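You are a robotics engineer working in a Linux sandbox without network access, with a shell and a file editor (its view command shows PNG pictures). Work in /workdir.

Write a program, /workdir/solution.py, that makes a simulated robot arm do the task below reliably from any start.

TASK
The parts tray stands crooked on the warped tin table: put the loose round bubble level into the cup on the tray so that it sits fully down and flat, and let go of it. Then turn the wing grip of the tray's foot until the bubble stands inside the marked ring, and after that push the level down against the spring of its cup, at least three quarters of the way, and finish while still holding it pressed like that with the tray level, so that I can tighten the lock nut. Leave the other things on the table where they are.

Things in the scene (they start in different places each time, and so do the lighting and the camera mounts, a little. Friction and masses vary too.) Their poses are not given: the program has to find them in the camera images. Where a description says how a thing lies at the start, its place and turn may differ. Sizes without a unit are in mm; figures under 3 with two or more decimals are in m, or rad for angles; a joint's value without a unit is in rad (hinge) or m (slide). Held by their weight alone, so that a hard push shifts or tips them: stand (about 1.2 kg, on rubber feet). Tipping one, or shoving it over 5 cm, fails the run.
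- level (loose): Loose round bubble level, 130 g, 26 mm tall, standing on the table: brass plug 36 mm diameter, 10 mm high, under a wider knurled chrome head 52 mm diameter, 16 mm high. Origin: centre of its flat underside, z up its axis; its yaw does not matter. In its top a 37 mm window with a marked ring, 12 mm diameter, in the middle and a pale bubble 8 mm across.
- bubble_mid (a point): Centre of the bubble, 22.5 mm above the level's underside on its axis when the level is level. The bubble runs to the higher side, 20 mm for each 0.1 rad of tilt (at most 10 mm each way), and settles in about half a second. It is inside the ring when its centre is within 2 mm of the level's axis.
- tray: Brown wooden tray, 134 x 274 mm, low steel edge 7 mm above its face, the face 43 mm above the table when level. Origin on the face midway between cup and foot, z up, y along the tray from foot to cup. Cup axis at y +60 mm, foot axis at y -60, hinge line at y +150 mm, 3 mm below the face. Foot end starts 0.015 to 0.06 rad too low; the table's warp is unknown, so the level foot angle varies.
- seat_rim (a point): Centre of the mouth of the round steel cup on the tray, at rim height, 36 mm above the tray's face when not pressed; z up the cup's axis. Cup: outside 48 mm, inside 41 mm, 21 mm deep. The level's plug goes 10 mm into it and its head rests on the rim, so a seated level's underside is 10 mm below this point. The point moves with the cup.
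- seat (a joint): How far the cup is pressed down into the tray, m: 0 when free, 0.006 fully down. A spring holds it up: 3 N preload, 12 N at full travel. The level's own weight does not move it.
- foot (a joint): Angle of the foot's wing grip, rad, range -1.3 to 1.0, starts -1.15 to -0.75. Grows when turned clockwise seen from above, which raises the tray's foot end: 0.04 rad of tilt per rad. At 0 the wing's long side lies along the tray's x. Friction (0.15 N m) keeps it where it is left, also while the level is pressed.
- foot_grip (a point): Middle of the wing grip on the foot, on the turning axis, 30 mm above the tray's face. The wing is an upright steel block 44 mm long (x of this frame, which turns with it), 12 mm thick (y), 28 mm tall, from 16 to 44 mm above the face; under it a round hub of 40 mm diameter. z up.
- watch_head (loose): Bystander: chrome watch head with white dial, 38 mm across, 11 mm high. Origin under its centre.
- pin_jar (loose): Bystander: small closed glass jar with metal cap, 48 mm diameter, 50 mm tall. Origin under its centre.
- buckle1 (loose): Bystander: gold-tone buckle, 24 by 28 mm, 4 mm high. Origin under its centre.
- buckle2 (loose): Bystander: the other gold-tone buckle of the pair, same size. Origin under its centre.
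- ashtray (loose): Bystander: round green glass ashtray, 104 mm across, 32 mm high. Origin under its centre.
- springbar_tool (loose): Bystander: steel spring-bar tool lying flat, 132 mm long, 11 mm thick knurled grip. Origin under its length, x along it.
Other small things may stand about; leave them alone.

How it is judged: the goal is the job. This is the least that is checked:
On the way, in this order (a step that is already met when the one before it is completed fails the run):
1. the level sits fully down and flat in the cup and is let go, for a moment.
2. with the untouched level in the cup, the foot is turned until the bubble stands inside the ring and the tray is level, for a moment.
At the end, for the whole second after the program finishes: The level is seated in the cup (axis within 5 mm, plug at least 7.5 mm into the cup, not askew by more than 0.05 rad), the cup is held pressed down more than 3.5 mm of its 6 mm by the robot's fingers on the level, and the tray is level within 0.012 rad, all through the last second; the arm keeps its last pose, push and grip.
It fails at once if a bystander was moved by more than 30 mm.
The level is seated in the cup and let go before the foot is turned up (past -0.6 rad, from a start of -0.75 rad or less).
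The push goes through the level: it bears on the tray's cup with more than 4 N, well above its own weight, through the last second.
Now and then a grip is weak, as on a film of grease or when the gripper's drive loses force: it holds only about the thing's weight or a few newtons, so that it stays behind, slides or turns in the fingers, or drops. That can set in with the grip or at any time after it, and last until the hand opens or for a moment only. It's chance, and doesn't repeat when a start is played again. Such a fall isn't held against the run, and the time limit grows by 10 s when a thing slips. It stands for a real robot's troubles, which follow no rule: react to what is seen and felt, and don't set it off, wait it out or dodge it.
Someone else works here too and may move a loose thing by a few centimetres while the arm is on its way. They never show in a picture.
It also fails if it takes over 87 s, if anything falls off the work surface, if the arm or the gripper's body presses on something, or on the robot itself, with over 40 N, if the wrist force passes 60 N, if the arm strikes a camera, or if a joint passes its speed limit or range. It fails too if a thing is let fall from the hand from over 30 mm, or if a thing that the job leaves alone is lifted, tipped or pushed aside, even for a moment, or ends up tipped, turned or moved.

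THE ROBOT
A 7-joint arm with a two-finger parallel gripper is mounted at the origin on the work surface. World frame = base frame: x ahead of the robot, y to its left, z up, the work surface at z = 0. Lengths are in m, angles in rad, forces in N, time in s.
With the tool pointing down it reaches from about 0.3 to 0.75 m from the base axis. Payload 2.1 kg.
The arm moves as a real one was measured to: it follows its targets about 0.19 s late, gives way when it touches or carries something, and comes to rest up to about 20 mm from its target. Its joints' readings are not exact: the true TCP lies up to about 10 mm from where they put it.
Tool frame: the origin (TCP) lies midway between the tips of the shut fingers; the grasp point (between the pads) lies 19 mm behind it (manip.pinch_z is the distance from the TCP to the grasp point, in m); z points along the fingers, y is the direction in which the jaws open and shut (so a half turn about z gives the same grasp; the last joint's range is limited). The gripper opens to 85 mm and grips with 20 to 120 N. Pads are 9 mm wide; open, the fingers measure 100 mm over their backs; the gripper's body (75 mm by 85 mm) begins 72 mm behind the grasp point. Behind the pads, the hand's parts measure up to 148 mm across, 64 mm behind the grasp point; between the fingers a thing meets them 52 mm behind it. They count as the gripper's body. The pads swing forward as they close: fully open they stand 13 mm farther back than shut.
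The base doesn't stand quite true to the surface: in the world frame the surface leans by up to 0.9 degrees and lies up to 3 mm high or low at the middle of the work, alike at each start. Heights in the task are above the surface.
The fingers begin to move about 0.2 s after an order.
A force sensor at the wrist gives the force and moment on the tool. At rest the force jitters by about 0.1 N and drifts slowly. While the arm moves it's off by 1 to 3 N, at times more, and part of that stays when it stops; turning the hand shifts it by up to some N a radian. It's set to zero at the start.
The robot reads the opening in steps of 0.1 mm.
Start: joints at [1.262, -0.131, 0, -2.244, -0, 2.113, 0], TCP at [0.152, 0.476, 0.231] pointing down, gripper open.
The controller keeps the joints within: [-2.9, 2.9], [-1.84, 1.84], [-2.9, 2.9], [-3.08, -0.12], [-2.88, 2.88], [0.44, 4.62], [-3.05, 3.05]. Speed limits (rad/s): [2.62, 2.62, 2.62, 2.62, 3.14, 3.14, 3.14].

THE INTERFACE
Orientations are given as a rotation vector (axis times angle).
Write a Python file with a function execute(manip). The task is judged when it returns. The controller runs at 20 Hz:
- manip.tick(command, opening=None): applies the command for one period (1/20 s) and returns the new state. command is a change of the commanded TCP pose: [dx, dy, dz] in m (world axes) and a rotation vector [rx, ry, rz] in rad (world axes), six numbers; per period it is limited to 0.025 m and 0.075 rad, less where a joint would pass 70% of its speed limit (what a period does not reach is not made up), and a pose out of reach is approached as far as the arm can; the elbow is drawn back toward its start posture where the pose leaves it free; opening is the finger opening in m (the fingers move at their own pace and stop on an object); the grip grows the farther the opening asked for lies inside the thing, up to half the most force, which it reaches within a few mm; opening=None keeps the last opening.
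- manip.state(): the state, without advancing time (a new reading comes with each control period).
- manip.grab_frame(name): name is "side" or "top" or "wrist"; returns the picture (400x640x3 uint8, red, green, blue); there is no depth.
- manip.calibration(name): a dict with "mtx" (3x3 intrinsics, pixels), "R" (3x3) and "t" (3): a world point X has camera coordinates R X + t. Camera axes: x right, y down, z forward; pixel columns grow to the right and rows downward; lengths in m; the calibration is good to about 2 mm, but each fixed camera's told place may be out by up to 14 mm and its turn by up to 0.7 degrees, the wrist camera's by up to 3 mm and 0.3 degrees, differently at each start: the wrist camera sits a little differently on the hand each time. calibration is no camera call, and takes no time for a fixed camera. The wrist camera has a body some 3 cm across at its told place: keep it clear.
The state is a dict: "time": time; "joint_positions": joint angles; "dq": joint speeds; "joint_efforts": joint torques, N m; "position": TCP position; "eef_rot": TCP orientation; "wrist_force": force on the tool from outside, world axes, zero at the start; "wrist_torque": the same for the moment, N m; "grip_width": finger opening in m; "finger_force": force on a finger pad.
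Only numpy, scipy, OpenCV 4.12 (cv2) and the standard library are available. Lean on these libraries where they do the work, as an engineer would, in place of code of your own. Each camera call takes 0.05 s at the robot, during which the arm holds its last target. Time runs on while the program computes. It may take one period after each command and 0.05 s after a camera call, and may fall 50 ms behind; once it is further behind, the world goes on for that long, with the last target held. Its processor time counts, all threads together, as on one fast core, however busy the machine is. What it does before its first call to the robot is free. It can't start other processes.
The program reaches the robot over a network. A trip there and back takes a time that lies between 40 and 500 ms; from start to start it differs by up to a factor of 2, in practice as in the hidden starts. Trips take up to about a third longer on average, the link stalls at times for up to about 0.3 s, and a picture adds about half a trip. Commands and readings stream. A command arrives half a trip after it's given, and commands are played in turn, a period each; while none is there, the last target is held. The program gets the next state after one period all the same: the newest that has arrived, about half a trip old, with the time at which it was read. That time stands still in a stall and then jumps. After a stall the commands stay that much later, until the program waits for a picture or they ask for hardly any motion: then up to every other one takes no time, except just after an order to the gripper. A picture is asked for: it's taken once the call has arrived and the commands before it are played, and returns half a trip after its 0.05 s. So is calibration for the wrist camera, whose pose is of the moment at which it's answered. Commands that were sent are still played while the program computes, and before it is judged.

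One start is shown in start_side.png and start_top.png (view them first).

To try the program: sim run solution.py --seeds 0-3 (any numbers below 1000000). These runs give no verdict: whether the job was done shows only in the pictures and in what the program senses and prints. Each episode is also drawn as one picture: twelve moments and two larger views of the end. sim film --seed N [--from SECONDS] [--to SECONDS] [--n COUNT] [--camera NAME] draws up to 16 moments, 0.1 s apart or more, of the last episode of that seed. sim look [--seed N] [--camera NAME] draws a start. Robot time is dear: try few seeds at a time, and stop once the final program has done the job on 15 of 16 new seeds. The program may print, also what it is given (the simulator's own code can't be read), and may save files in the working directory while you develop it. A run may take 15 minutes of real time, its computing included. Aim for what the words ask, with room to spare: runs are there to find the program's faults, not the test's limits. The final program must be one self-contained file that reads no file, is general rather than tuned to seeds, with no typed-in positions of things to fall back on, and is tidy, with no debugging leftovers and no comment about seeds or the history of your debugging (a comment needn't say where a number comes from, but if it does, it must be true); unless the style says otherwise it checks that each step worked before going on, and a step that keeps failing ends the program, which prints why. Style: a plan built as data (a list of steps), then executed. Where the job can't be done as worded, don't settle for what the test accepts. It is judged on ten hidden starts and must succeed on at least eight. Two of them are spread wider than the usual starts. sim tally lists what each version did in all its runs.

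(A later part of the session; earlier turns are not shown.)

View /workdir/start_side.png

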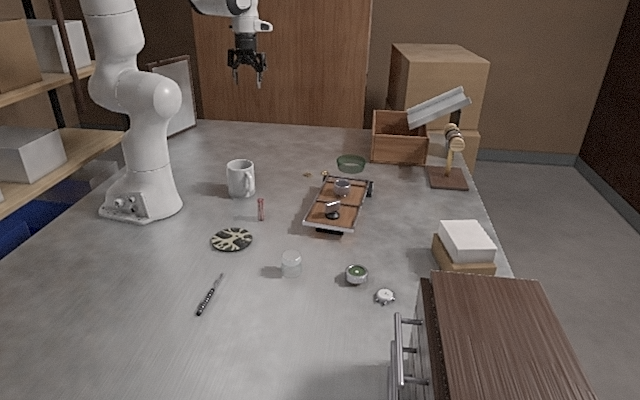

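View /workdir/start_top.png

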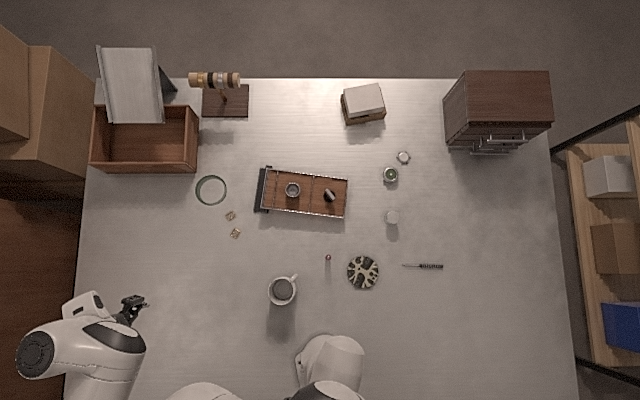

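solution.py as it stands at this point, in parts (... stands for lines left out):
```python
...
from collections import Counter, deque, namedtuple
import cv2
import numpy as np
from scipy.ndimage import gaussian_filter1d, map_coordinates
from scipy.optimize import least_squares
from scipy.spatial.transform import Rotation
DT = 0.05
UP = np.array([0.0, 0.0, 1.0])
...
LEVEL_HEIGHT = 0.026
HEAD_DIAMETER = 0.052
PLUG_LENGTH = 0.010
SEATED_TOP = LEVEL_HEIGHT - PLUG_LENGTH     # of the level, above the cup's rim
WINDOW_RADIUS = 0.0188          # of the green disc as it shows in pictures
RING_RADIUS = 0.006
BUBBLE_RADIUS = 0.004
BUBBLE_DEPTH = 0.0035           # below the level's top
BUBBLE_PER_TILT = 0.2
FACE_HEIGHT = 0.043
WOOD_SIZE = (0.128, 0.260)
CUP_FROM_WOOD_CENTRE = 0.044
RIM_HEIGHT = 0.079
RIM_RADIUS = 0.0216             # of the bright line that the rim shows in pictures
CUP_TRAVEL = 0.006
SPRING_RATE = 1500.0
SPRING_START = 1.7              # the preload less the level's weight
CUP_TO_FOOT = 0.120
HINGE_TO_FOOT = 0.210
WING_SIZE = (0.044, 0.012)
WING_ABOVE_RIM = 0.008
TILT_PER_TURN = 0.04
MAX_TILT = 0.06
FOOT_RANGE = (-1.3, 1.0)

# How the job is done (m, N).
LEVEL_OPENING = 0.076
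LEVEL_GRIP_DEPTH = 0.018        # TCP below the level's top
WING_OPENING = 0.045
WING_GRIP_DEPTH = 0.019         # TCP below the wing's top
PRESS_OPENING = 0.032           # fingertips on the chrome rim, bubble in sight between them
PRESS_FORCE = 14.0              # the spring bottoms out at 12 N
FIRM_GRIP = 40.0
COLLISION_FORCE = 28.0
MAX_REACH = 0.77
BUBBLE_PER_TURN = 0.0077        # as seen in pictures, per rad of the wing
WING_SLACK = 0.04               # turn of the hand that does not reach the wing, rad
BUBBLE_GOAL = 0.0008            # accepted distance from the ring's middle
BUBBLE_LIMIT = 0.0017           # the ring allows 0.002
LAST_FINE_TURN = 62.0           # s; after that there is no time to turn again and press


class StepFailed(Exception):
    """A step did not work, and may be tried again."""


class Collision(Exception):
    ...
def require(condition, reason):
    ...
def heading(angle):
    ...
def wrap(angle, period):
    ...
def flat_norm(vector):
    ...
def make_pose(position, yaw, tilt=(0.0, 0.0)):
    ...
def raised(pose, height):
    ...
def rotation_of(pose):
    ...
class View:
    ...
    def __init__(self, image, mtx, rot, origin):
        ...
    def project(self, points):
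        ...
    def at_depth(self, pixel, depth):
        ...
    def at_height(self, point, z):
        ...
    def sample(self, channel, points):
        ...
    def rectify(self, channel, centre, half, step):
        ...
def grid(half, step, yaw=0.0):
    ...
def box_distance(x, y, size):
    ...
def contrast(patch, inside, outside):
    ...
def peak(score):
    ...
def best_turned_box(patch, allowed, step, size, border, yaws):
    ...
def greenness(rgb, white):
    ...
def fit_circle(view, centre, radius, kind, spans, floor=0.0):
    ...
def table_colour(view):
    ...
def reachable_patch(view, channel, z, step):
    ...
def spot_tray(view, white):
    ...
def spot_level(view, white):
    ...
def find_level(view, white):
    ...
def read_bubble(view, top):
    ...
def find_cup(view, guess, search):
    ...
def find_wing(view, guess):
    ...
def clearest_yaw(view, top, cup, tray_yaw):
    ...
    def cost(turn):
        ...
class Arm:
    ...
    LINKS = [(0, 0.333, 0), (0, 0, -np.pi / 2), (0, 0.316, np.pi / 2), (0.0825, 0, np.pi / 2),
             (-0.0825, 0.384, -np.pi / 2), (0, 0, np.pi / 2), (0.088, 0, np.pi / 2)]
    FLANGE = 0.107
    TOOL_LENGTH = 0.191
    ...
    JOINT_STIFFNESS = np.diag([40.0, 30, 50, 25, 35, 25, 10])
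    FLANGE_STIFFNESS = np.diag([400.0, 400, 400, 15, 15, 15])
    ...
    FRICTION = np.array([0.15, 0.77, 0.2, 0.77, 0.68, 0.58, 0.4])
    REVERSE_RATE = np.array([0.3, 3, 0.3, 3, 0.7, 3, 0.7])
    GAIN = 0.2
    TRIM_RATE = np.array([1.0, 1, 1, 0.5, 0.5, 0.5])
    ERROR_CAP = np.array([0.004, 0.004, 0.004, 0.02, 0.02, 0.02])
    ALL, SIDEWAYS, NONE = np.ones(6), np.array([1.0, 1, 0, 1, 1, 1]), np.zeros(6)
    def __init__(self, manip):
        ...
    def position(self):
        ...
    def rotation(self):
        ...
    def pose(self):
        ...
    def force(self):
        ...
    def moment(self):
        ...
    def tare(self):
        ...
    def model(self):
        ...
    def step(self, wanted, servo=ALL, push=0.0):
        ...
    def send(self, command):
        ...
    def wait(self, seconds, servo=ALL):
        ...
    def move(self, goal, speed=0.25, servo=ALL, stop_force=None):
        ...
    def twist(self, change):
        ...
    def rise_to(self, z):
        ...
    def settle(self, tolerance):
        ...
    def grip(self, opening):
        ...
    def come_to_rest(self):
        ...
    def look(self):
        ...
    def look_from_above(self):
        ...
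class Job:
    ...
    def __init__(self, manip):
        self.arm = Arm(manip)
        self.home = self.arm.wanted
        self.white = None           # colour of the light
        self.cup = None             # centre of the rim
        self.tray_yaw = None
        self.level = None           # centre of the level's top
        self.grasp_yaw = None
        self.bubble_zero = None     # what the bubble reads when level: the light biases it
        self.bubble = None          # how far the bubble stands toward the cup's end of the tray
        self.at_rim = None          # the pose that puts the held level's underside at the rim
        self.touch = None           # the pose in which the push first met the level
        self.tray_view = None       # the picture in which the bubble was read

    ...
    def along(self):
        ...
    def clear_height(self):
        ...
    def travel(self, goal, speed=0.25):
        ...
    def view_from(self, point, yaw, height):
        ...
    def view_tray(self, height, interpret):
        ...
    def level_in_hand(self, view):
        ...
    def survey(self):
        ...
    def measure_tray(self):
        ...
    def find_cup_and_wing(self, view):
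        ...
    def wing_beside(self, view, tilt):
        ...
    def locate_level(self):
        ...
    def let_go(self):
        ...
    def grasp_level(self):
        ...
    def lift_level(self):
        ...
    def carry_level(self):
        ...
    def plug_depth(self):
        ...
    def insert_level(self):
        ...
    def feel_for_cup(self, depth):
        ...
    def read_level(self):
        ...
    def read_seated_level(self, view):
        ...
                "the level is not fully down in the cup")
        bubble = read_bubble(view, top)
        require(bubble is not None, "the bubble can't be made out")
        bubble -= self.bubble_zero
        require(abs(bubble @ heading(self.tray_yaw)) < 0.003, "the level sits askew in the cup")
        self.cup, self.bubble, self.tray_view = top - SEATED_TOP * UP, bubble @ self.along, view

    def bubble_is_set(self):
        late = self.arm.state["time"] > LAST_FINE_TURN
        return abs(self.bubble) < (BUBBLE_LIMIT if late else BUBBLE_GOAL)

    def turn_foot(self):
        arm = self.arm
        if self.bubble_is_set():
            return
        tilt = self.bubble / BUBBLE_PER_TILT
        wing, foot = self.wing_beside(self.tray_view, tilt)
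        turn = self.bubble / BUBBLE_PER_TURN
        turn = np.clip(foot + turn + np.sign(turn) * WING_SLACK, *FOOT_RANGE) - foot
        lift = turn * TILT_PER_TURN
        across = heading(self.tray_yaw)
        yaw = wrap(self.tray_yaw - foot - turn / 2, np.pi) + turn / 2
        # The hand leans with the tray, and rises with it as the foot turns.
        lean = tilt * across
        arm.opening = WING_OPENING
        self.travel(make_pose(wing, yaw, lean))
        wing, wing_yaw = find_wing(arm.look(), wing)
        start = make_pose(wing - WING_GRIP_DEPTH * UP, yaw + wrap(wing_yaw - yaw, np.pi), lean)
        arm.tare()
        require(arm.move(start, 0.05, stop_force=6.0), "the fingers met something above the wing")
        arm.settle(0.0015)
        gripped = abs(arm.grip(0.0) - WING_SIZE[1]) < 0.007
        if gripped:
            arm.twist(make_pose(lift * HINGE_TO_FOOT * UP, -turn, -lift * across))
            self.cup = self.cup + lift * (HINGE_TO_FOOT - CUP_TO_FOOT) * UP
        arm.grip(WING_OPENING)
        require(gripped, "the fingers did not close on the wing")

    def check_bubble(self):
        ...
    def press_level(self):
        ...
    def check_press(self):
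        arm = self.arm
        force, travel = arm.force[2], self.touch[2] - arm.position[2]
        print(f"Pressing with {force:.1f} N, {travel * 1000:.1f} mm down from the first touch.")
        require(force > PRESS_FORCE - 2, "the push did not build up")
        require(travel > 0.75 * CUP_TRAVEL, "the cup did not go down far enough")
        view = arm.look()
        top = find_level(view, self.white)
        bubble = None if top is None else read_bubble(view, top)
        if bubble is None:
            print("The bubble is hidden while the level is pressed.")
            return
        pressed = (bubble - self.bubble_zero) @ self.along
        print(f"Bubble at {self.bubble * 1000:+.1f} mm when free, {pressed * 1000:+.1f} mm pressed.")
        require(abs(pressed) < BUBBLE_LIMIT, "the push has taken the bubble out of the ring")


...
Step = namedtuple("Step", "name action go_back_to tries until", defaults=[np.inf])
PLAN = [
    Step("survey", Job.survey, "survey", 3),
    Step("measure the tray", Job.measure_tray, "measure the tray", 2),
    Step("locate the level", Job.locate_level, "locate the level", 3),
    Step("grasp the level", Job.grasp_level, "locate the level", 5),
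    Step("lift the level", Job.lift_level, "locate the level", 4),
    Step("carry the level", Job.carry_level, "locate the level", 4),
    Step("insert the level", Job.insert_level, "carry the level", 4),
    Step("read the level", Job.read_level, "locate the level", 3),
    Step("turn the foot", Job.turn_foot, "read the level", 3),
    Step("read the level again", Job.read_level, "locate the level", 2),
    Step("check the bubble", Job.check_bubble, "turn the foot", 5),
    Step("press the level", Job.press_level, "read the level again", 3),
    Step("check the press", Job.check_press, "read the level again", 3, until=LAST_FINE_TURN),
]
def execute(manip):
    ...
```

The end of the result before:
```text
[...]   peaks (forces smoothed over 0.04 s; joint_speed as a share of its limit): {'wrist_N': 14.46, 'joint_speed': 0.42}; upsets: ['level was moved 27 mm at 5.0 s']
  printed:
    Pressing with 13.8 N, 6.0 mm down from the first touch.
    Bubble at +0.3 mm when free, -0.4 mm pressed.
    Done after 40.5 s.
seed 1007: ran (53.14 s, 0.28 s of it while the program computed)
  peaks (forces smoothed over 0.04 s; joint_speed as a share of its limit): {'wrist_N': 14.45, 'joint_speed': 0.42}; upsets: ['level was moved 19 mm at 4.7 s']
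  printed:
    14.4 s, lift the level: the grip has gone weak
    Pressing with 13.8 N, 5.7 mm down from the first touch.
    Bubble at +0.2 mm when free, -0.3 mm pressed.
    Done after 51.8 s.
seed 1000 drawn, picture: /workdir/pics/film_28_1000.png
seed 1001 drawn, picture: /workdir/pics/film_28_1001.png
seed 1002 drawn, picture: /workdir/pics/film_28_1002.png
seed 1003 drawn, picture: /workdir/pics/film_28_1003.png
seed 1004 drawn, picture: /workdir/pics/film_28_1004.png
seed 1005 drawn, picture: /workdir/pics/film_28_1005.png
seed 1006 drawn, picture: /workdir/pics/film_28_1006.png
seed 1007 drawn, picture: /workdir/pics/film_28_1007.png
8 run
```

```bash
cd /workdir; sim run solution.py --seeds 1008-1015 | grep -v drawn; python3 - <<'E'
import cv2,glob,numpy as np
for k,rg in enumerate((range(1000,1008),range(1008,1016))):
    ims=[]
    for s in rg:
        im=cv2.imread(glob.glob(f'pics/film_*_{s}.png')[0]);a=np.hstack([cv2.resize(im[:225,:300],(300,225)),im[450:675,900:1200]]);b=cv2.resize(im[675:],(600,225));x=np.hstack([a,im[850:1075,170:470]]);cv2.putText(x,str(s),(5,215),0,.7,(0,255,255),2);ims.append(x)
    cv2.imwrite(f'v{k}.png',np.vstack([np.hstack(ims[i:i+2]) for i in range(0,8,2)]))
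E
```

View /workdir/v0.png

View /workdir/v1.png

```text
seed 1008: ran (45.17 s, 0.32 s of it while the program computed)
  peaks (forces smoothed over 0.04 s; joint_speed as a share of its limit): {'wrist_N': 14.15, 'joint_speed': 0.43}; upsets: ['level was moved 19 mm at 5.4 s']
  printed:
    Pressing with 14.0 N, 6.1 mm down from the first touch.
    Bubble at -0.2 mm when free, +0.7 mm pressed.
    Done after 43.8 s.
seed 1009: ran (43.78 s, 0.34 s of it while the program computed)
  peaks (forces smoothed over 0.04 s; joint_speed as a share of its limit): {'wrist_N': 13.98, 'joint_speed': 0.41}; upsets: ['level was moved 32 mm at 5.2 s']
  printed:
    Pressing with 14.0 N, 6.1 mm down from the first touch.
    Bubble at +0.2 mm when free, -0.3 mm pressed.
    Done after 42.5 s.
seed 1010: ran (40.55 s, 0.31 s of it while the program computed)
  peaks (forces smoothed over 0.04 s; joint_speed as a share of its limit): {'wrist_N': 15.01, 'joint_speed': 0.42}
  printed:
    Pressing with 14.7 N, 6.4 mm down from the first touch.
    Bubble at +0.1 mm when free, +0.1 mm pressed.
    Done after 39.2 s.
seed 1011: ran (44.28 s, 0.28 s of it while the program computed)
  peaks (forces smoothed over 0.04 s; joint_speed as a share of its limit): {'wrist_N': 14.07, 'joint_speed': 0.42}; upsets: ['level was moved 32 mm at 5.2 s']
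  printed:
    Pressing with 14.0 N, 5.9 mm down from the first touch.
    Bubble at +0.2 mm when free, +0.6 mm pressed.
    Done after 43.0 s.
seed 1012: ran (42.0 s, 0.28 s of it while the program computed)
  peaks (forces smoothed over 0.04 s; joint_speed as a share of its limit): {'wrist_N': 13.88, 'joint_speed': 0.45}
  printed:
    Pressing with 14.1 N, 6.1 mm down from the first touch.
    Bubble at +0.4 mm when free, +0.1 mm pressed.
    Done after 40.7 s.
seed 1013: ran (42.68 s, 0.23 s of it while the program computed)
  peaks (forces smoothed over 0.04 s; joint_speed as a share of its limit): {'wrist_N': 13.89, 'joint_speed': 0.41}; upsets: ['level was moved 30 mm at 5.4 s']
  printed:
    Pressing with 13.8 N, 6.5 mm down from the first touch.
    Bubble at +0.2 mm when free, +1.6 mm pressed.
    Done after 41.4 s.
seed 1014: ran (43.7 s, 0.2 s of it while the program computed)
  peaks (forces smoothed over 0.04 s; joint_speed as a share of its limit): {'wrist_N': 13.77, 'joint_speed': 0.4}
  printed:
    Pressing with 14.0 N, 6.7 mm down from the first touch.
    Bubble at +0.2 mm when free, +0.1 mm pressed.
    Done after 42.4 s.
seed 1015: ran (64.17 s, 0.26 s of it while the program computed)
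  peaks (forces smoothed over 0.04 s; joint_speed as a share of its limit): {'wrist_N': 14.53, 'joint_speed': 0.42}; upsets: ['level was moved 29 mm at 5.5 s']
  printed:
    Pressing with 14.3 N, 7.1 mm down from the first touch.
    Bubble at +0.1 mm when free, +2.3 mm pressed.
    43.8 s, check the press: the push has taken the bubble out of the ring
    Pressing with 14.1 N, 7.0 mm down from the first touch.
    Bubble at +0.1 mm when free, +1.8 mm pressed.
    53.3 s, check the press: the push has taken the bubble out of the ring
    Pressing with 14.1 N, 7.0 mm down from the first touch.
    Bubble at +0.1 mm when free, +1.8 mm pressed.
    62.8 s, check the press: the push has taken the bubble out of the ring
    Giving up: no tries or no time left for 'check the press'.
8 run
```

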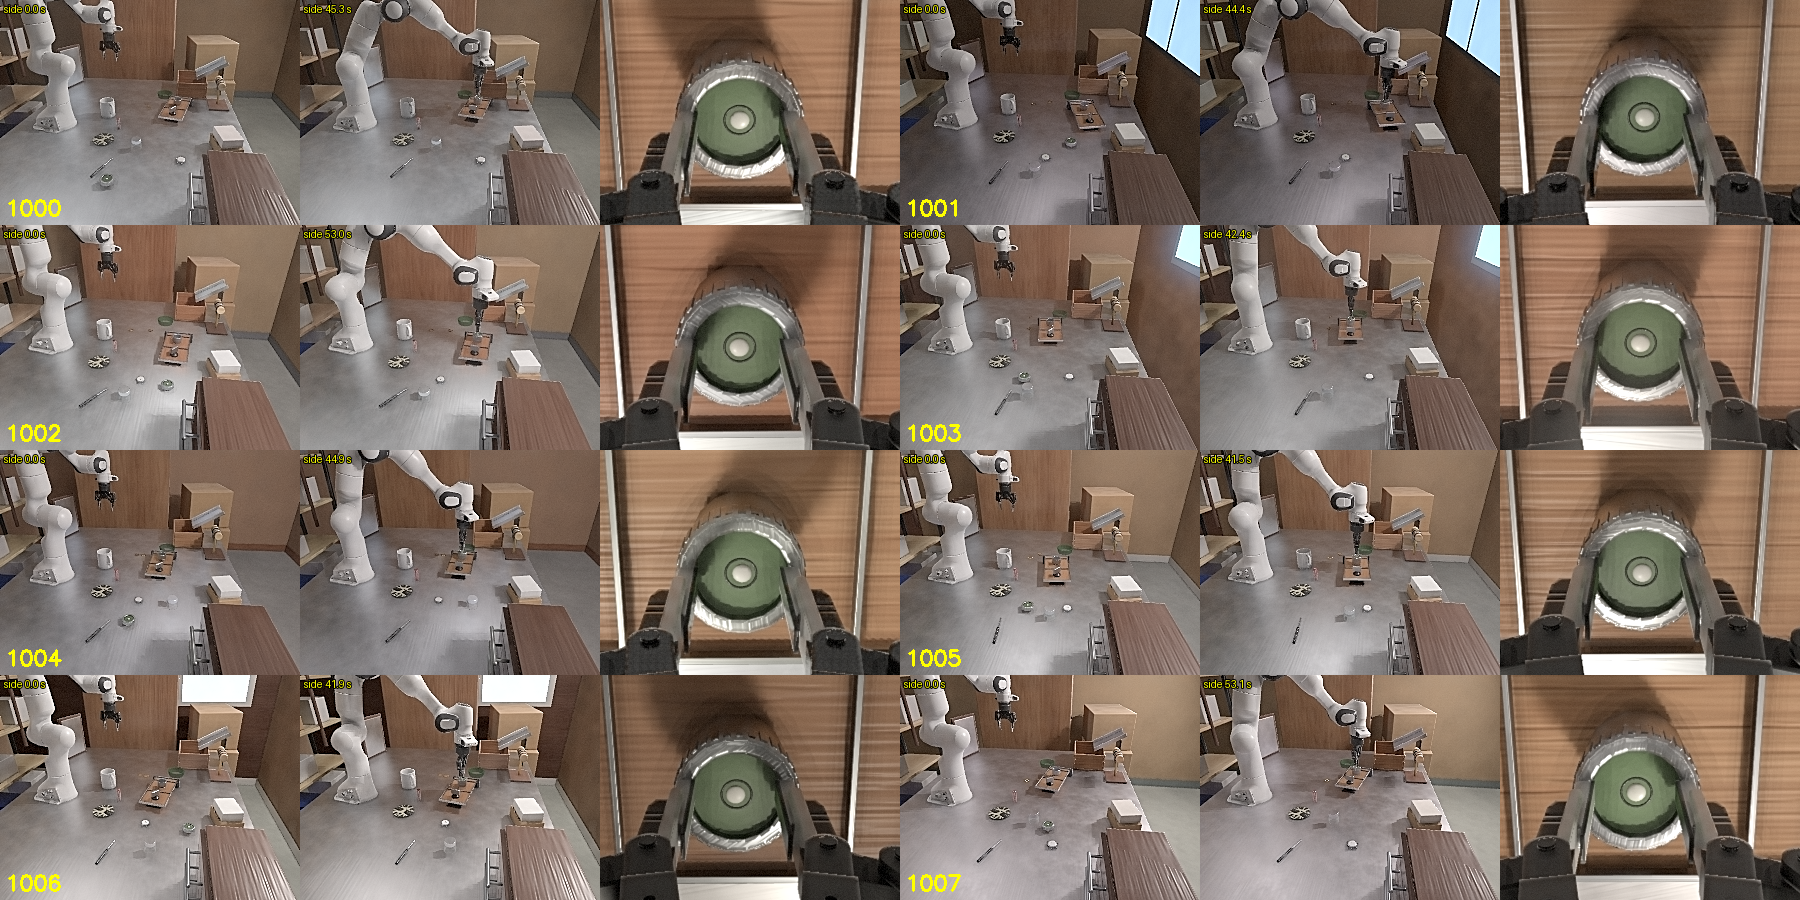

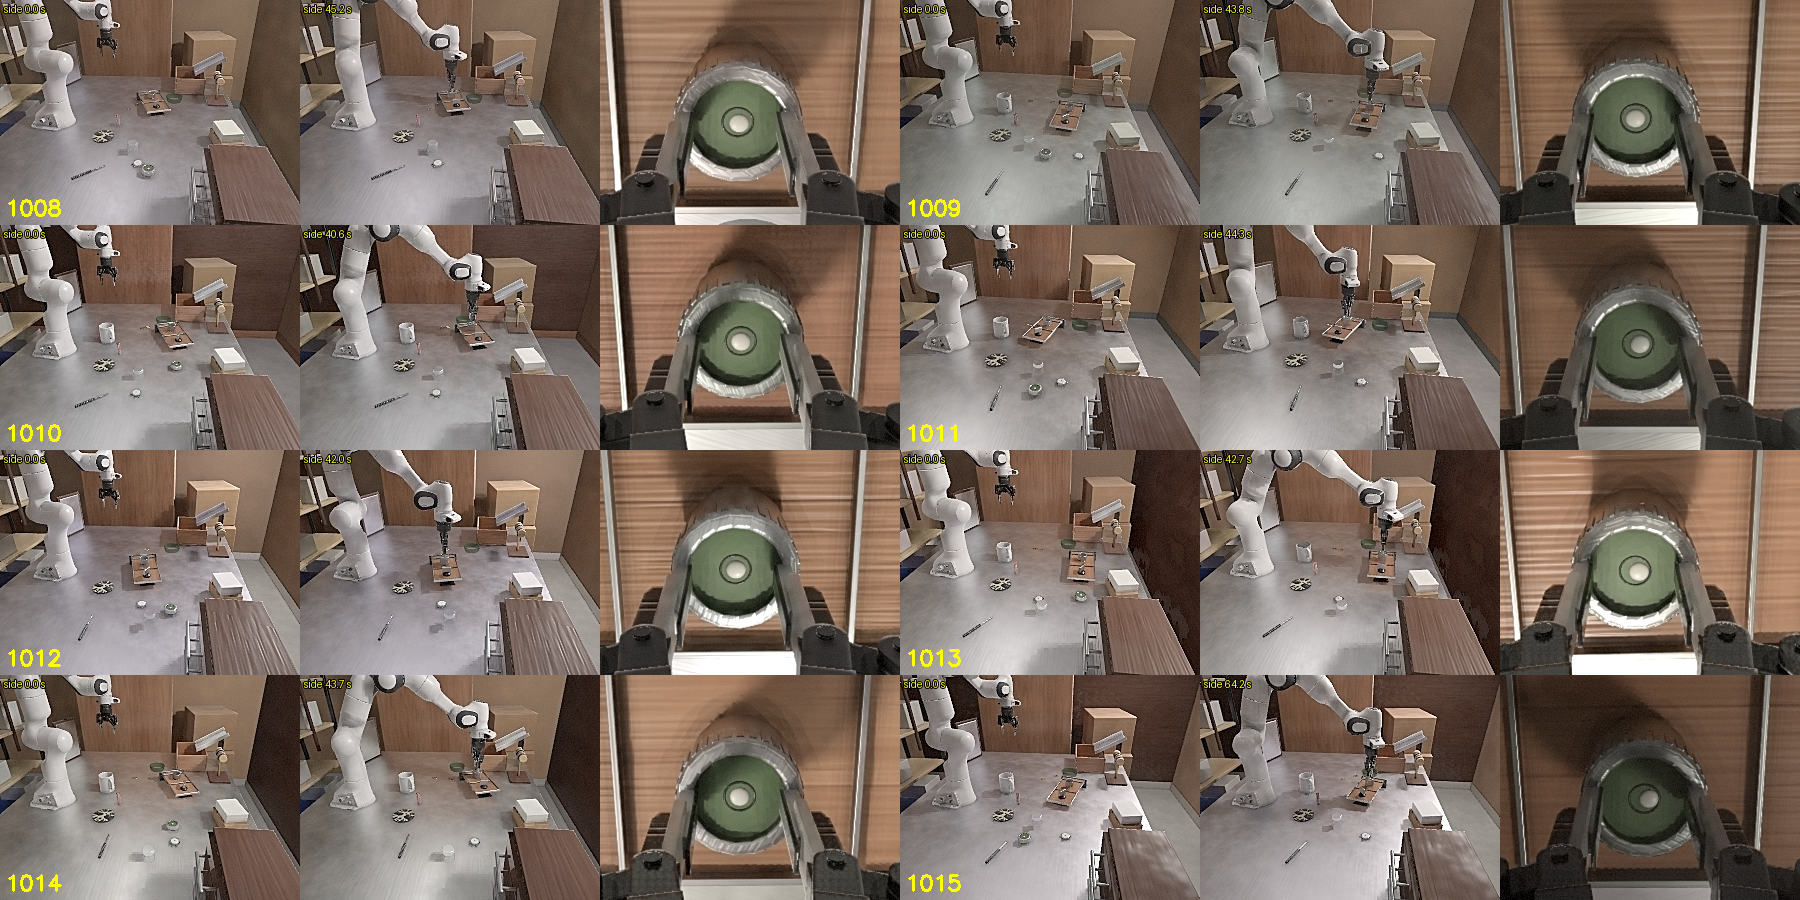

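```bash
cd /workdir; cp solution.py final_v1.py; cat > roll2.txt <<'E'

def cp(job):
    arm=job.arm;B=np.array([job.along,heading(job.tray_yaw)]);w=arm.wanted.copy()
    def rep(n):
        v=arm.look();t=find_level(v,job.white)
        print('  ',n,'tilt',B[:,:2]@arm.pose[3:5]*1000,'bubble',B@(read_bubble(v,t)-job.bubble_zero)*1000,'Mtcp*100',B@arm.moment*100,'F',B@arm.force,arm.force[2].round(1),'z %.2f'%(arm.position[2]*1000))
    rep('base');base=arm.sent.copy();J,C=arm.model()
    for name,r,f in (('+8N',0,8),('-3N',0,-4),('roll',-.012,0),('roll',-.024,0)):
        c=base-f*C@J[2];c[3:5]+=r*B[1][:2]
        for i in range(16): arm.send(c)
        rep(name)
PLAN[-1]=PLAN[-1]._replace(action=cp)
E
cat solution.py roll2.txt wrap.txt > dev.py; sim run dev.py --seeds 1015 | cut -c1-175
cat > a19.py <<'E'
from solution import *
import pickle,glob,os
np.set_printoptions(precision=2,suppress=True,linewidth=170)
for fn in sorted(glob.glob('d/r*.pkl'),key=os.path.getmtime)[2:]:
    log,shots=pickle.load(open(fn,'rb'));w=table_colour(View(*shots[0][2]));ty=log[-1][0][5];al=heading(ty+np.pi/2)
    j=[s[0][:4] for s in shots].index('pres');v0=View(*shots[j][2]);t0=find_level(v0,w);g,_=find_wing(v0,t0-.12*al-.008*UP);b0=read_bubble(v0,t0)@al
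    def patch(v,c,h): return v.rectify(v.steel,c,h,.0002)[0]
    out=[]
    for s in shots[j+1:]:
        v=View(*s[2]);t=find_level(v,w);sh=[]
        # wing top, and hinge-end divider as the reference that hardly moves
        for c in (g,t0+.062*al-.045*UP):
            r=cv2.matchTemplate(patch(v,c,.018),patch(v0,c,.014),cv2.TM_CCOEFF_NORMED);p=np.array(peak(r));sh.append((p-20)*.2@al[:2])
        out.append('bubble %+.1f wing %+.1f div %+.1f diff %+.1f |'%((read_bubble(v,t)@al-b0)*1000,sh[0],sh[1],sh[0]-sh[1]))
    print(fn[3:9],*out)
E
python3 a19.py
```

```text
seed 1015: ran (62.98 s, 0.33 s of it while the program computed)
  peaks (forces smoothed over 0.04 s; joint_speed as a share of its limit): {'wrist_N': 21.73, 'joint_speed': 0.43}; upsets: ['level was moved 29 mm at 5.5 s']
  printed:
        3.7 measure the tray   cup [576.4 147.9  84.4] lev [ 392. -276.   26.] tcp [567.5 106.5 163.6] b None F [-2.9 -2.8 -0. ]
        6.9 locate the level   cup [576.4 147.9  84.4] lev [ 383.7 -278.9   35.1] tcp [ 397.9 -282.9  162.5] b None F [-3.2 -2.6  0.1]
       13.3 grasp the level    cup [576.4 147.9  84.4] lev [ 382.6 -277.3   36.7] tcp [ 384.8 -277.2   17.3] b None F [ 0.2  0.5 -1.3]
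    14.9 s, lift the level: the grip has gone weak
       19.6 locate the level   cup [576.4 147.9  84.4] lev [ 379.2 -276.4   35. ] tcp [ 393.7 -283.8  163.6] b None F [-2.3 -0.8  1.1]
       26.3 grasp the level    cup [576.4 147.9  84.4] lev [ 378.  -275.3   37.3] tcp [ 378.7 -276.8   17.9] b None F [0.4 0.5 1.4]
      depth 10.9 False lat [ 0.4 -0.9] W 5
       36.6 insert the level   cup [577.  147.5  81.7] lev [577.  147.5  97.7] tcp [577.1 149.   82.3] b None F [-0.   0.4  1.3]
       38.7 read the level     cup [577.1 144.   82.3] lev [577.1 144.   98.3] tcp [580.3  83.2 145. ] b 13.6 F [-0.3  0.   1.4]
       47.1 turn the foot      cup [577.1 144.   88.8] lev [577.1 144.   98.3] tcp [540.4  38.1  81.3] b 13.6 F [-4.4 -0.3 -0.5]
       49.4 read the level again cup [577.9 147.3  89.7] lev [577.9 147.3 105.7] tcp [578.9  81.9 150.2] b 0.1 F [-2.3 -1.1  0. ]
       56.4 press the level    cup [577.9 147.3  89.7] lev [577.5 149.4 105. ] tcp [577.  148.7  93.9] b 0.1 F [-0.6 -1.2 14.3]
       base tilt [ 2.1 -0.2] bubble [ 2.  -0.1] Mtcp*100 [ 9.  -2.6] F [-1.1 -0.3] 14.2 z 93.87
       +8N tilt [1.5 0.7] bubble [ 2.7 -0.1] Mtcp*100 [6. 8.] F [-0.9 -0.4] 21.7 z 92.80
       -3N tilt [-0.9  2.6] bubble [2.  0.1] Mtcp*100 [5.2 4. ] F [-0.4  0.4] 9.8 z 94.49
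       roll tilt [-0.1  2.1] bubble [2.2 0.4] Mtcp*100 [-8.3 15. ] F [-0.4  1.5] 12.1 z 94.01
       roll tilt [-1.1  0.6] bubble [2.1 0.4] Mtcp*100 [-14.3   8.2] F [-0.8  1.7] 12.6 z 94.00
    Done after 61.6 s.
       d/r773a367f.pkl
seed 1015 drawn, picture: /workdir/pics/film_37_1015.png
1 run
0ab9d1 bubble +1.0 wing +1.5 div +0.5 diff +1.1 |
6937b8 bubble +1.2 wing +1.3 div +0.3 diff +1.0 |
2122a4 bubble +1.1 wing +1.2 div +0.5 diff +0.7 |
0706fe bubble +1.2 wing +1.0 div +0.3 diff +0.7 |
09062e bubble +1.8 wing +1.5 div +0.4 diff +1.0 |
53f691 bubble +1.4 wing +1.5 div +0.4 diff +1.1 |
8c38d5 bubble +2.3 wing +2.0 div +0.2 diff +1.8 | bubble +1.3 wing +2.2 div +0.2 diff +2.0 | bubble +0.1 wing +2.2 div +0.4 diff +1.8 | bubble -0.6 wing +2.2 div +0.4 diff +1.8 | bubble +0.3 wing +2.2 div +0.4 diff +1.8 |
650317 bubble +0.1 wing +1.4 div +0.0 diff +1.3 |
91a1ab bubble +1.6 wing +3.2 div -0.1 diff +3.3 |
2b2e86 bubble -0.6 wing +1.4 div +0.3 diff +1.1 |
0b311d bubble -0.1 wing +1.8 div +0.3 diff +1.5 |
4bad75 bubble -0.0 wing +1.7 div +0.2 diff +1.4 |
2882e1 bubble -0.3 wing +1.6 div +0.7 diff +0.9 |
773a36 bubble +2.1 wing +2.4 div -0.1 diff +2.5 | bubble +2.8 wing +3.0 div -0.4 diff +3.4 | bubble +2.1 wing +3.3 div +0.0 diff +3.2 | bubble +2.3 wing +2.3 div -0.1 diff +2.3 | bubble +2.1 wing +2.6 div -0.0 diff +2.6 |
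```

```bash
cd /workdir; cmp solution.py final_v1.py; python3 - <<'E'
s=open('solution.py').read()
def R(a,b):
    global s
    assert s.count(a)==1,(s.count(a),a); s=s.replace(a,b)
R("PRESS_FORCE = 14.0              # the spring bottoms out at 12 N","PRESS_FORCE = 12.0              # with the level's weight, enough to bottom out the spring")
R("BUBBLE_GOAL = 0.0008            # accepted distance from the ring's middle\n","BUBBLE_GOAL = 0.0007            # accepted distance from the aim before the push\nPRESSED_GOAL = 0.0013           # accepted distance from the ring's middle under the push\n")
R("BUBBLE_LIMIT = 0.0017           # the ring allows 0.002","BUBBLE_LIMIT = 0.0017           # for both when time is short; the ring allows 0.002")
R("LAST_FINE_TURN = 62.0           # s; after that there is no time to turn again and press","LAST_FINE_TURN = 60.0           # s; after that, time is too short to turn again and press")
R("        self.at_rim = None ","        self.aim = 0.0              # where it should stand so as to be centred under the push\n        self.at_rim = None ")
R('''    def bubble_is_set(self):
        late = self.arm.state["time"] > LAST_FINE_TURN
        return abs(self.bubble) < (BUBBLE_LIMIT if late else BUBBLE_GOAL)
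''','''    def tolerance(self, goal):
        return BUBBLE_LIMIT if self.arm.state["time"] > LAST_FINE_TURN else goal

    def bubble_is_set(self):
        return abs(self.bubble - self.aim) < self.tolerance(BUBBLE_GOAL)
''')
R("turn = self.bubble / BUBBLE_PER_TURN","turn = (self.bubble - self.aim) / BUBBLE_PER_TURN")
R("force > PRESS_FORCE - 2,","force > PRESS_FORCE - 1.5,")
R('''        require(abs(pressed) < BUBBLE_LIMIT, "the push has taken the bubble out of the ring")
''','''        # A tray that gives under the push is set the other way, with the free bubble in the ring.
        self.aim = np.clip(0.75 * (self.bubble - pressed), -0.0014, 0.0014)
        require(abs(pressed) < self.tolerance(PRESSED_GOAL), "the tray tilts under the push")
''')
open('solution.py','w').write(s)
E
for s in 1015 28; do sim run solution.py --seeds $s; done
```

```text
seed 1015: ran (62.35 s, 0.36 s of it while the program computed)
  peaks (forces smoothed over 0.04 s; joint_speed as a share of its limit): {'wrist_N': 12.16, 'joint_speed': 0.43}; upsets: ['level was moved 29 mm at 5.5 s']
  printed:
    Pressing with 12.1 N, 6.9 mm down from the first touch.
    Bubble at +0.1 mm when free, +2.2 mm pressed.
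    43.8 s, check the press: the tray tilts under the push
    45.8 s, check the bubble: the bubble stands at +0.1 mm
    Pressing with 11.7 N, 6.7 mm down from the first touch.
    Bubble at -1.5 mm when free, -0.2 mm pressed.
    Done after 61.0 s.
seed 1015 drawn, picture: /workdir/pics/film_38_1015.png
1 run
seed 28: ran (60.26 s, 0.39 s of it while the program computed)
  peaks (forces smoothed over 0.04 s; joint_speed as a share of its limit): {'wrist_N': 12.28, 'joint_speed': 0.41}
  printed:
    Pressing with 12.1 N, 7.2 mm down from the first touch.
    Bubble at -0.4 mm when free, +1.4 mm pressed.
    41.5 s, check the press: the tray tilts under the push
    43.3 s, check the bubble: the bubble stands at -0.4 mm
    Pressing with 12.3 N, 7.2 mm down from the first touch.
    Bubble at -1.5 mm when free, +0.9 mm pressed.
    Done after 58.9 s.
seed 28 drawn, picture: /workdir/pics/film_39_28.png
1 run
```

```bash
cd /workdir; sim run solution.py --seeds 2000-2015 | grep -v -e drawn -e printed: | sed 's/(forces smoothed.*limit)//'; python3 - <<'E'
import cv2,glob,numpy as np
for k,rg in enumerate((range(2000,2008),range(2008,2016))):
    ims=[]
    for s in rg:
        im=cv2.imread(glob.glob(f'pics/film_*_{s}.png')[0]);x=np.hstack([im[:225,:300],im[450:675,900:1200],im[850:1075,170:470]]);cv2.putText(x,str(s),(5,215),0,.7,(0,255,255),2);ims.append(x)
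    cv2.imwrite(f'v{k}.png',np.vstack([np.hstack(ims[i:i+2]) for i in range(0,8,2)]))
E
```

View /workdir/v0.png

View /workdir/v1.png

```text
seed 2000: ran (44.53 s, 0.29 s of it while the program computed)
  peaks : {'wrist_N': 12.15, 'joint_speed': 0.41}; upsets: ['level was moved 18 mm at 5.8 s']
    Pressing with 12.0 N, 6.3 mm down from the first touch.
    Bubble at +0.3 mm when free, +0.3 mm pressed.
    Done after 43.2 s.
seed 2001: ran (42.55 s, 0.28 s of it while the program computed)
  peaks : {'wrist_N': 12.41, 'joint_speed': 0.42}
    Pressing with 12.0 N, 6.1 mm down from the first touch.
    Bubble at +0.1 mm when free, -0.0 mm pressed.
    Done after 41.2 s.
seed 2002: ran (42.79 s, 0.31 s of it while the program computed)
  peaks : {'wrist_N': 12.4, 'joint_speed': 0.4}
    Pressing with 12.4 N, 6.2 mm down from the first touch.
    Bubble at +0.4 mm when free, -0.1 mm pressed.
    Done after 41.5 s.
seed 2003: ran (42.48 s, 0.28 s of it while the program computed)
  peaks : {'wrist_N': 12.24, 'joint_speed': 0.43}
    Pressing with 11.9 N, 6.0 mm down from the first touch.
    Bubble at -0.5 mm when free, -0.1 mm pressed.
    Done after 41.2 s.
seed 2004: ran (42.65 s, 0.26 s of it while the program computed)
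  peaks : {'wrist_N': 12.02, 'joint_speed': 0.43}; upsets: ['level was moved 35 mm at 4.7 s']
    Pressing with 12.1 N, 5.9 mm down from the first touch.
    Bubble at +0.3 mm when free, +0.3 mm pressed.
    Done after 41.3 s.
seed 2005: ran (50.74 s, 0.33 s of it while the program computed)
  peaks : {'wrist_N': 11.84, 'joint_speed': 0.43}; upsets: ['level was moved 27 mm at 5.8 s']
    35.1 s, check the bubble: the bubble stands at +1.4 mm
    Pressing with 11.8 N, 6.5 mm down from the first touch.
    Bubble at -0.3 mm when free, +0.9 mm pressed.
    Done after 49.4 s.
seed 2006: ran (42.54 s, 0.27 s of it while the program computed)
  peaks : {'wrist_N': 12.28, 'joint_speed': 0.41}; upsets: ['level was moved 24 mm at 5.6 s']
    Pressing with 12.2 N, 6.3 mm down from the first touch.
    Bubble at +0.3 mm when free, -0.3 mm pressed.
    Done after 41.2 s.
seed 2007: ran (43.44 s, 0.28 s of it while the program computed)
  peaks : {'wrist_N': 12.04, 'joint_speed': 0.43}; upsets: ['level was moved 34 mm at 5.4 s']
    Pressing with 11.9 N, 6.1 mm down from the first touch.
    Bubble at +0.4 mm when free, +0.3 mm pressed.
    Done after 42.1 s.
seed 2008: ran (45.15 s, 0.26 s of it while the program computed)
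  peaks : {'wrist_N': 12.07, 'joint_speed': 0.41}
    Pressing with 12.0 N, 6.4 mm down from the first touch.
    Bubble at +0.3 mm when free, +1.1 mm pressed.
    Done after 43.8 s.
seed 2009: ran (43.38 s, 0.27 s of it while the program computed)
  peaks : {'wrist_N': 11.92, 'joint_speed': 0.41}; upsets: ['level was moved 31 mm at 5.5 s']
    Pressing with 11.9 N, 6.2 mm down from the first touch.
    Bubble at +0.2 mm when free, -0.2 mm pressed.
    Done after 42.1 s.
seed 2010: ran (42.35 s, 0.28 s of it while the program computed)
  peaks : {'wrist_N': 14.13, 'joint_speed': 0.43}
    Pressing with 13.7 N, 6.0 mm down from the first touch.
    Bubble at +0.1 mm when free, +0.4 mm pressed.
    Done after 41.0 s.
seed 2011: ran (48.0 s, 0.29 s of it while the program computed)
  peaks : {'wrist_N': 12.06, 'joint_speed': 0.4}; upsets: ['level was moved 30 mm at 5.9 s']
    Pressing with 12.1 N, 6.3 mm down from the first touch.
    Bubble at +0.3 mm when free, +0.5 mm pressed.
    Done after 46.7 s.
seed 2012: ran (43.07 s, 0.27 s of it while the program computed)
  peaks : {'wrist_N': 12.4, 'joint_speed': 0.43}
    Pressing with 12.0 N, 5.9 mm down from the first touch.
    Bubble at +0.2 mm when free, +0.1 mm pressed.
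    Done after 41.7 s.
seed 2013: ran (43.46 s, 0.27 s of it while the program computed)
  peaks : {'wrist_N': 12.02, 'joint_speed': 0.42}; upsets: ['level was moved 24 mm at 5.7 s']
    Pressing with 12.0 N, 6.4 mm down from the first touch.
    Bubble at +0.1 mm when free, +0.1 mm pressed.
    Done after 42.1 s.
seed 2014: ran (40.64 s, 0.28 s of it while the program computed)
  peaks : {'wrist_N': 13.01, 'joint_speed': 0.41}; upsets: ['level was moved 28 mm at 5.0 s']
    Pressing with 12.1 N, 6.1 mm down from the first touch.
    Bubble at +0.3 mm when free, +0.0 mm pressed.
    Done after 39.3 s.
seed 2015: ran (41.97 s, 0.29 s of it while the program computed)
  peaks : {'wrist_N': 12.96, 'joint_speed': 0.42}; upsets: ['level was moved 31 mm at 5.2 s']
    Pressing with 12.7 N, 6.0 mm down from the first touch.
    Bubble at +0.2 mm when free, +0.1 mm pressed.
    Done after 40.6 s.
16 run
```

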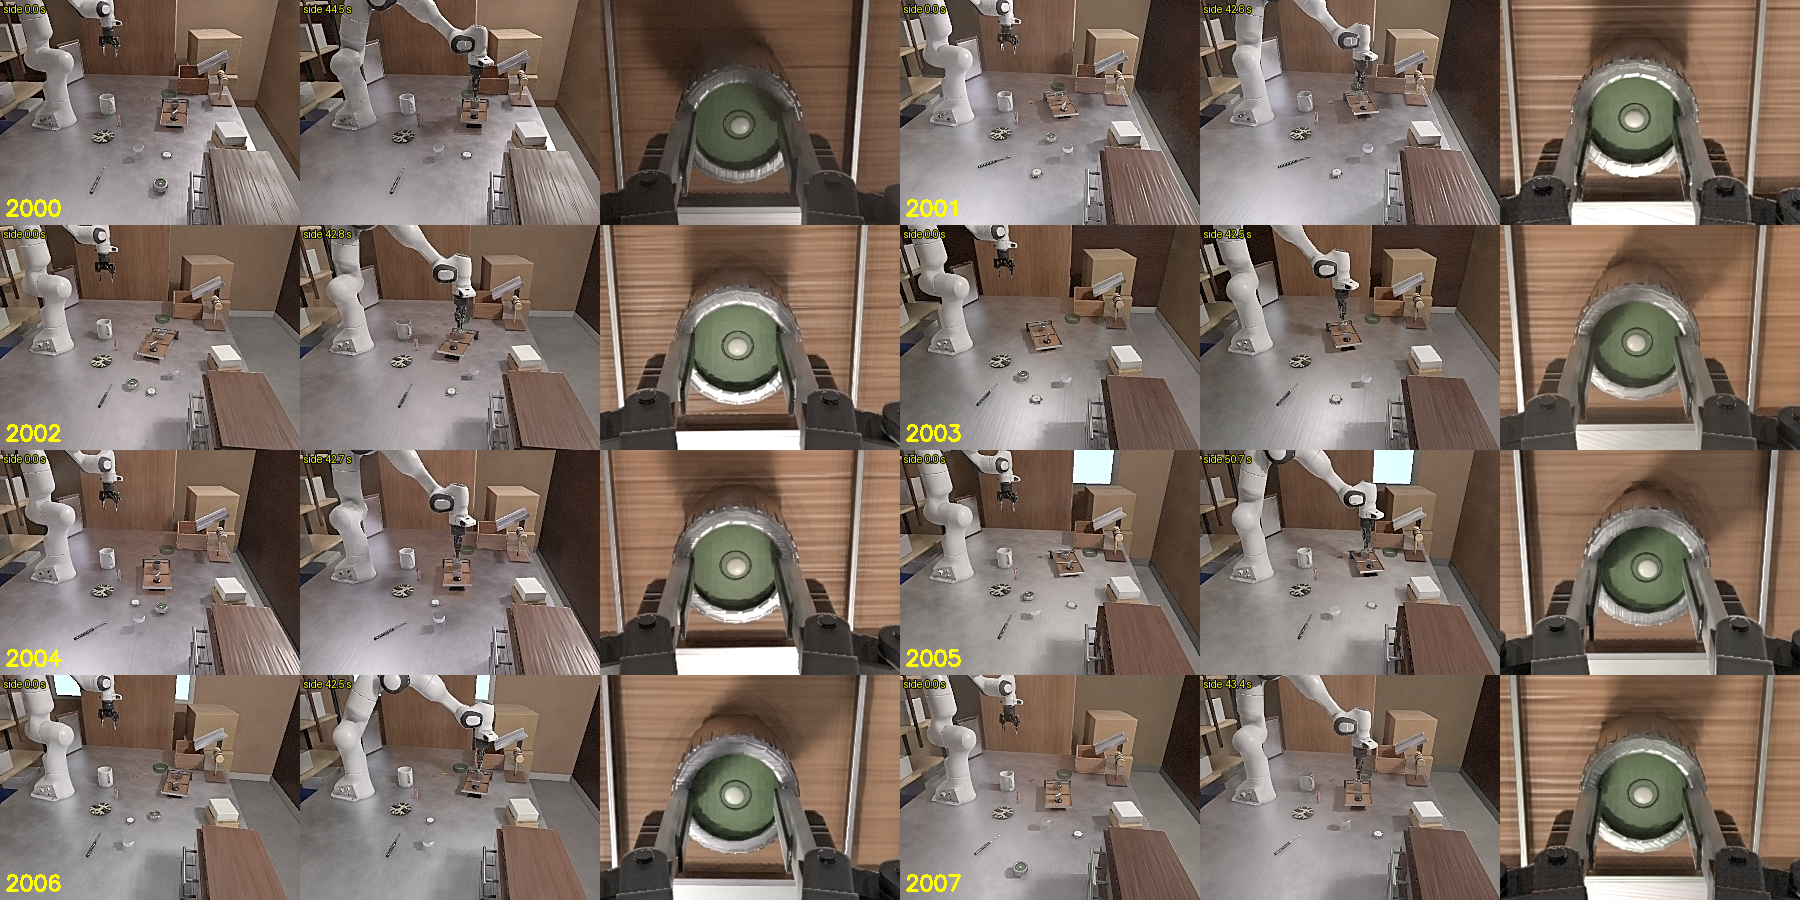

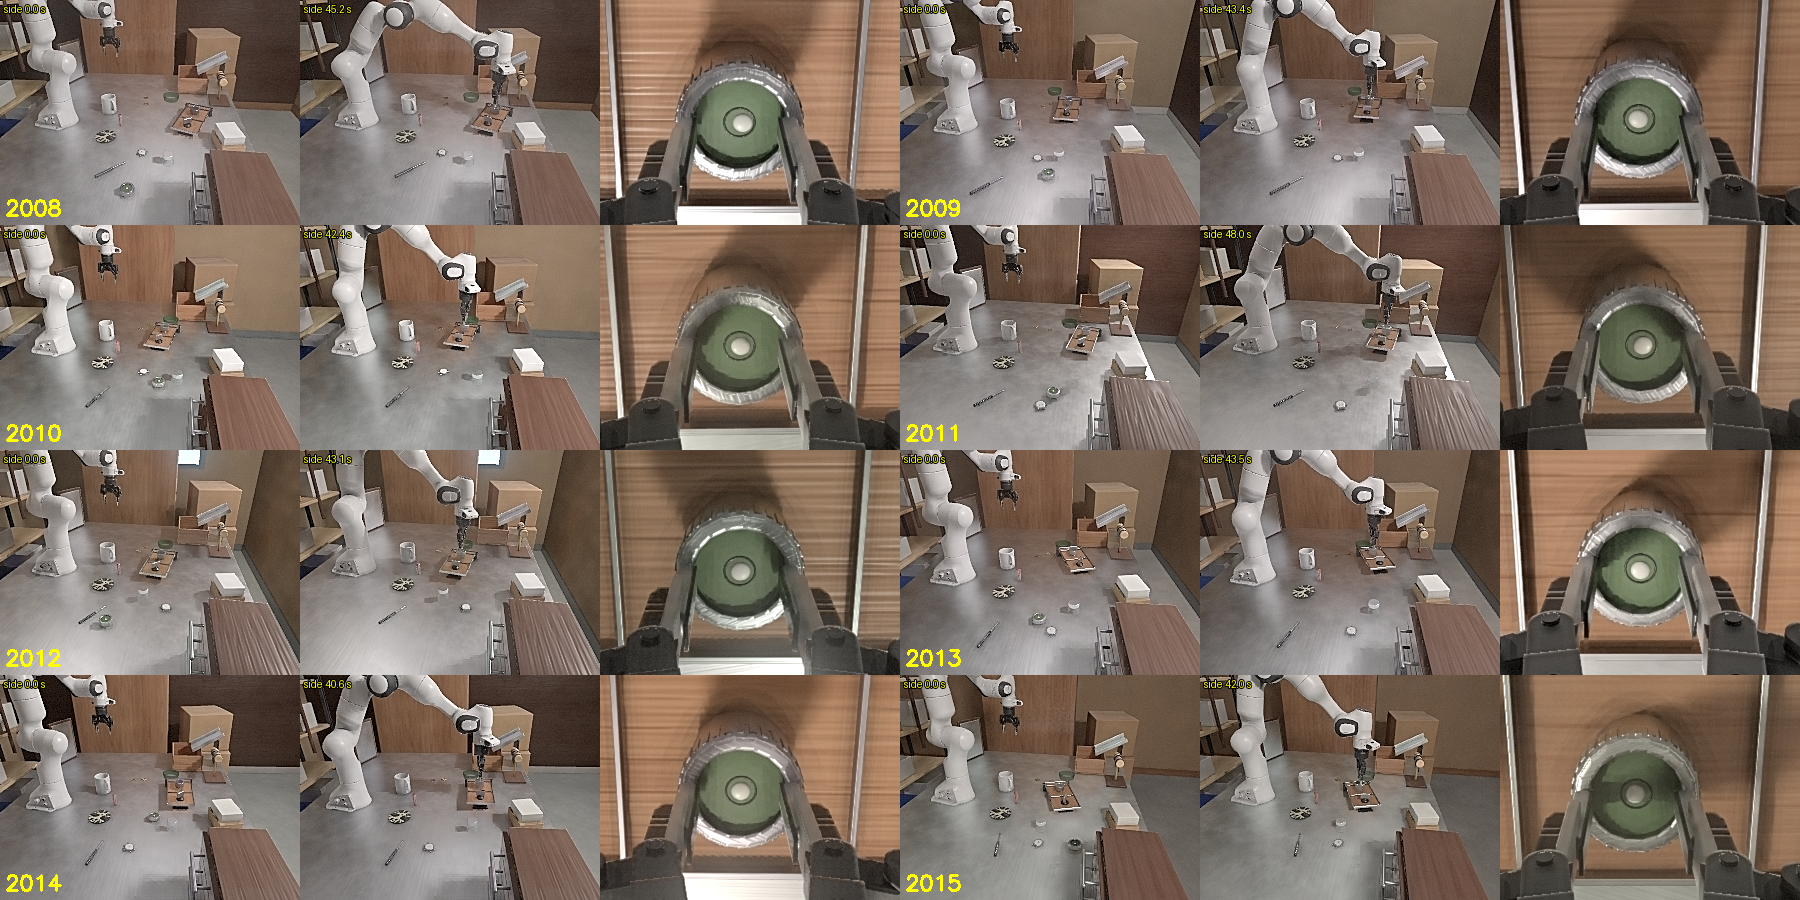

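```bash
cd /workdir; sim tally | cut -c1-220 | tail -40; grep -n -i -E "seed|debug|open\(|pickle|TODO" solution.py; python3 - <<'E'
import re
s=open('solution.py').read()
print('unused:',[n for n in set(re.findall(r'^\s*([A-Z_]{3,}) =',s,re.M))|set(re.findall(r'def (\w+)',s)) if len(re.findall(r'\b'+n+r'\b',s))<2], 'lines',s.count('\n'))
E
mkdir -p dev_files && mv a*.py t[0-9].py p[01].py fake.py fit.py kin.py plot.py show.py dev.py final_v1.py *.txt m.png p.png p5.png c.png v[01].png d dev_files/; rm -rf __pycache__; ls
```

```text
versions 1-2: 2 runs
version 3, dev.py: 1 runs, on seeds 0; peak wrist force 8 N, highest fall 0 mm, largest shift of a thing to be left alone 0 mm
version 4, dev.py: 1 runs, on seeds 1; peak wrist force 14 N, highest fall 0 mm, largest shift of a thing to be left alone 0 mm
version 5, dev.py: 3 runs, on seeds 2-4; peak wrist force 14 N, highest fall 0 mm, largest shift of a thing to be left alone 0 mm
version 6, dev.py: 3 runs, on seeds 5-7; peak wrist force 14 N, highest fall 0 mm, largest shift of a thing to be left alone 0 mm
version 7, dev.py: 2 runs, on seeds 16-17; peak wrist force 14 N, highest fall 0 mm, largest shift of a thing to be left alone 0 mm
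version 8, dev.py: 1 runs, on seeds 16; peak wrist force 15 N, highest fall 43 mm, largest shift of a thing to be left alone 0 mm
version 9, dev.py: 3 runs, on seeds 12,27-28; peak wrist force 14 N, highest fall 0 mm, largest shift of a thing to be left alone 0 mm
version 10, dev.py: 2 runs, on seeds 5,12; peak wrist force 15 N, highest fall 0 mm, largest shift of a thing to be left alone 0 mm
version 11, dev.py: 2 runs, on seeds 513,539; peak wrist force 14 N, highest fall 0 mm, largest shift of a thing to be left alone 0 mm
version 12, solution.py: 16 runs, on seeds 1000-1015; peak wrist force 15 N, highest fall 0 mm, largest shift of a thing to be left alone 0 mm
version 13, dev.py: 1 runs, on seeds 1015; peak wrist force 22 N, highest fall 0 mm, largest shift of a thing to be left alone 0 mm
version 14, solution.py as it stands: 18 runs, on seeds 28,1015,2000-2015; peak wrist force 14 N, highest fall 0 mm, largest shift of a thing to be left alone 0 mm
unused: [] lines 849
dev_files
pics
solution.py
start_side.png
start_top.png
```

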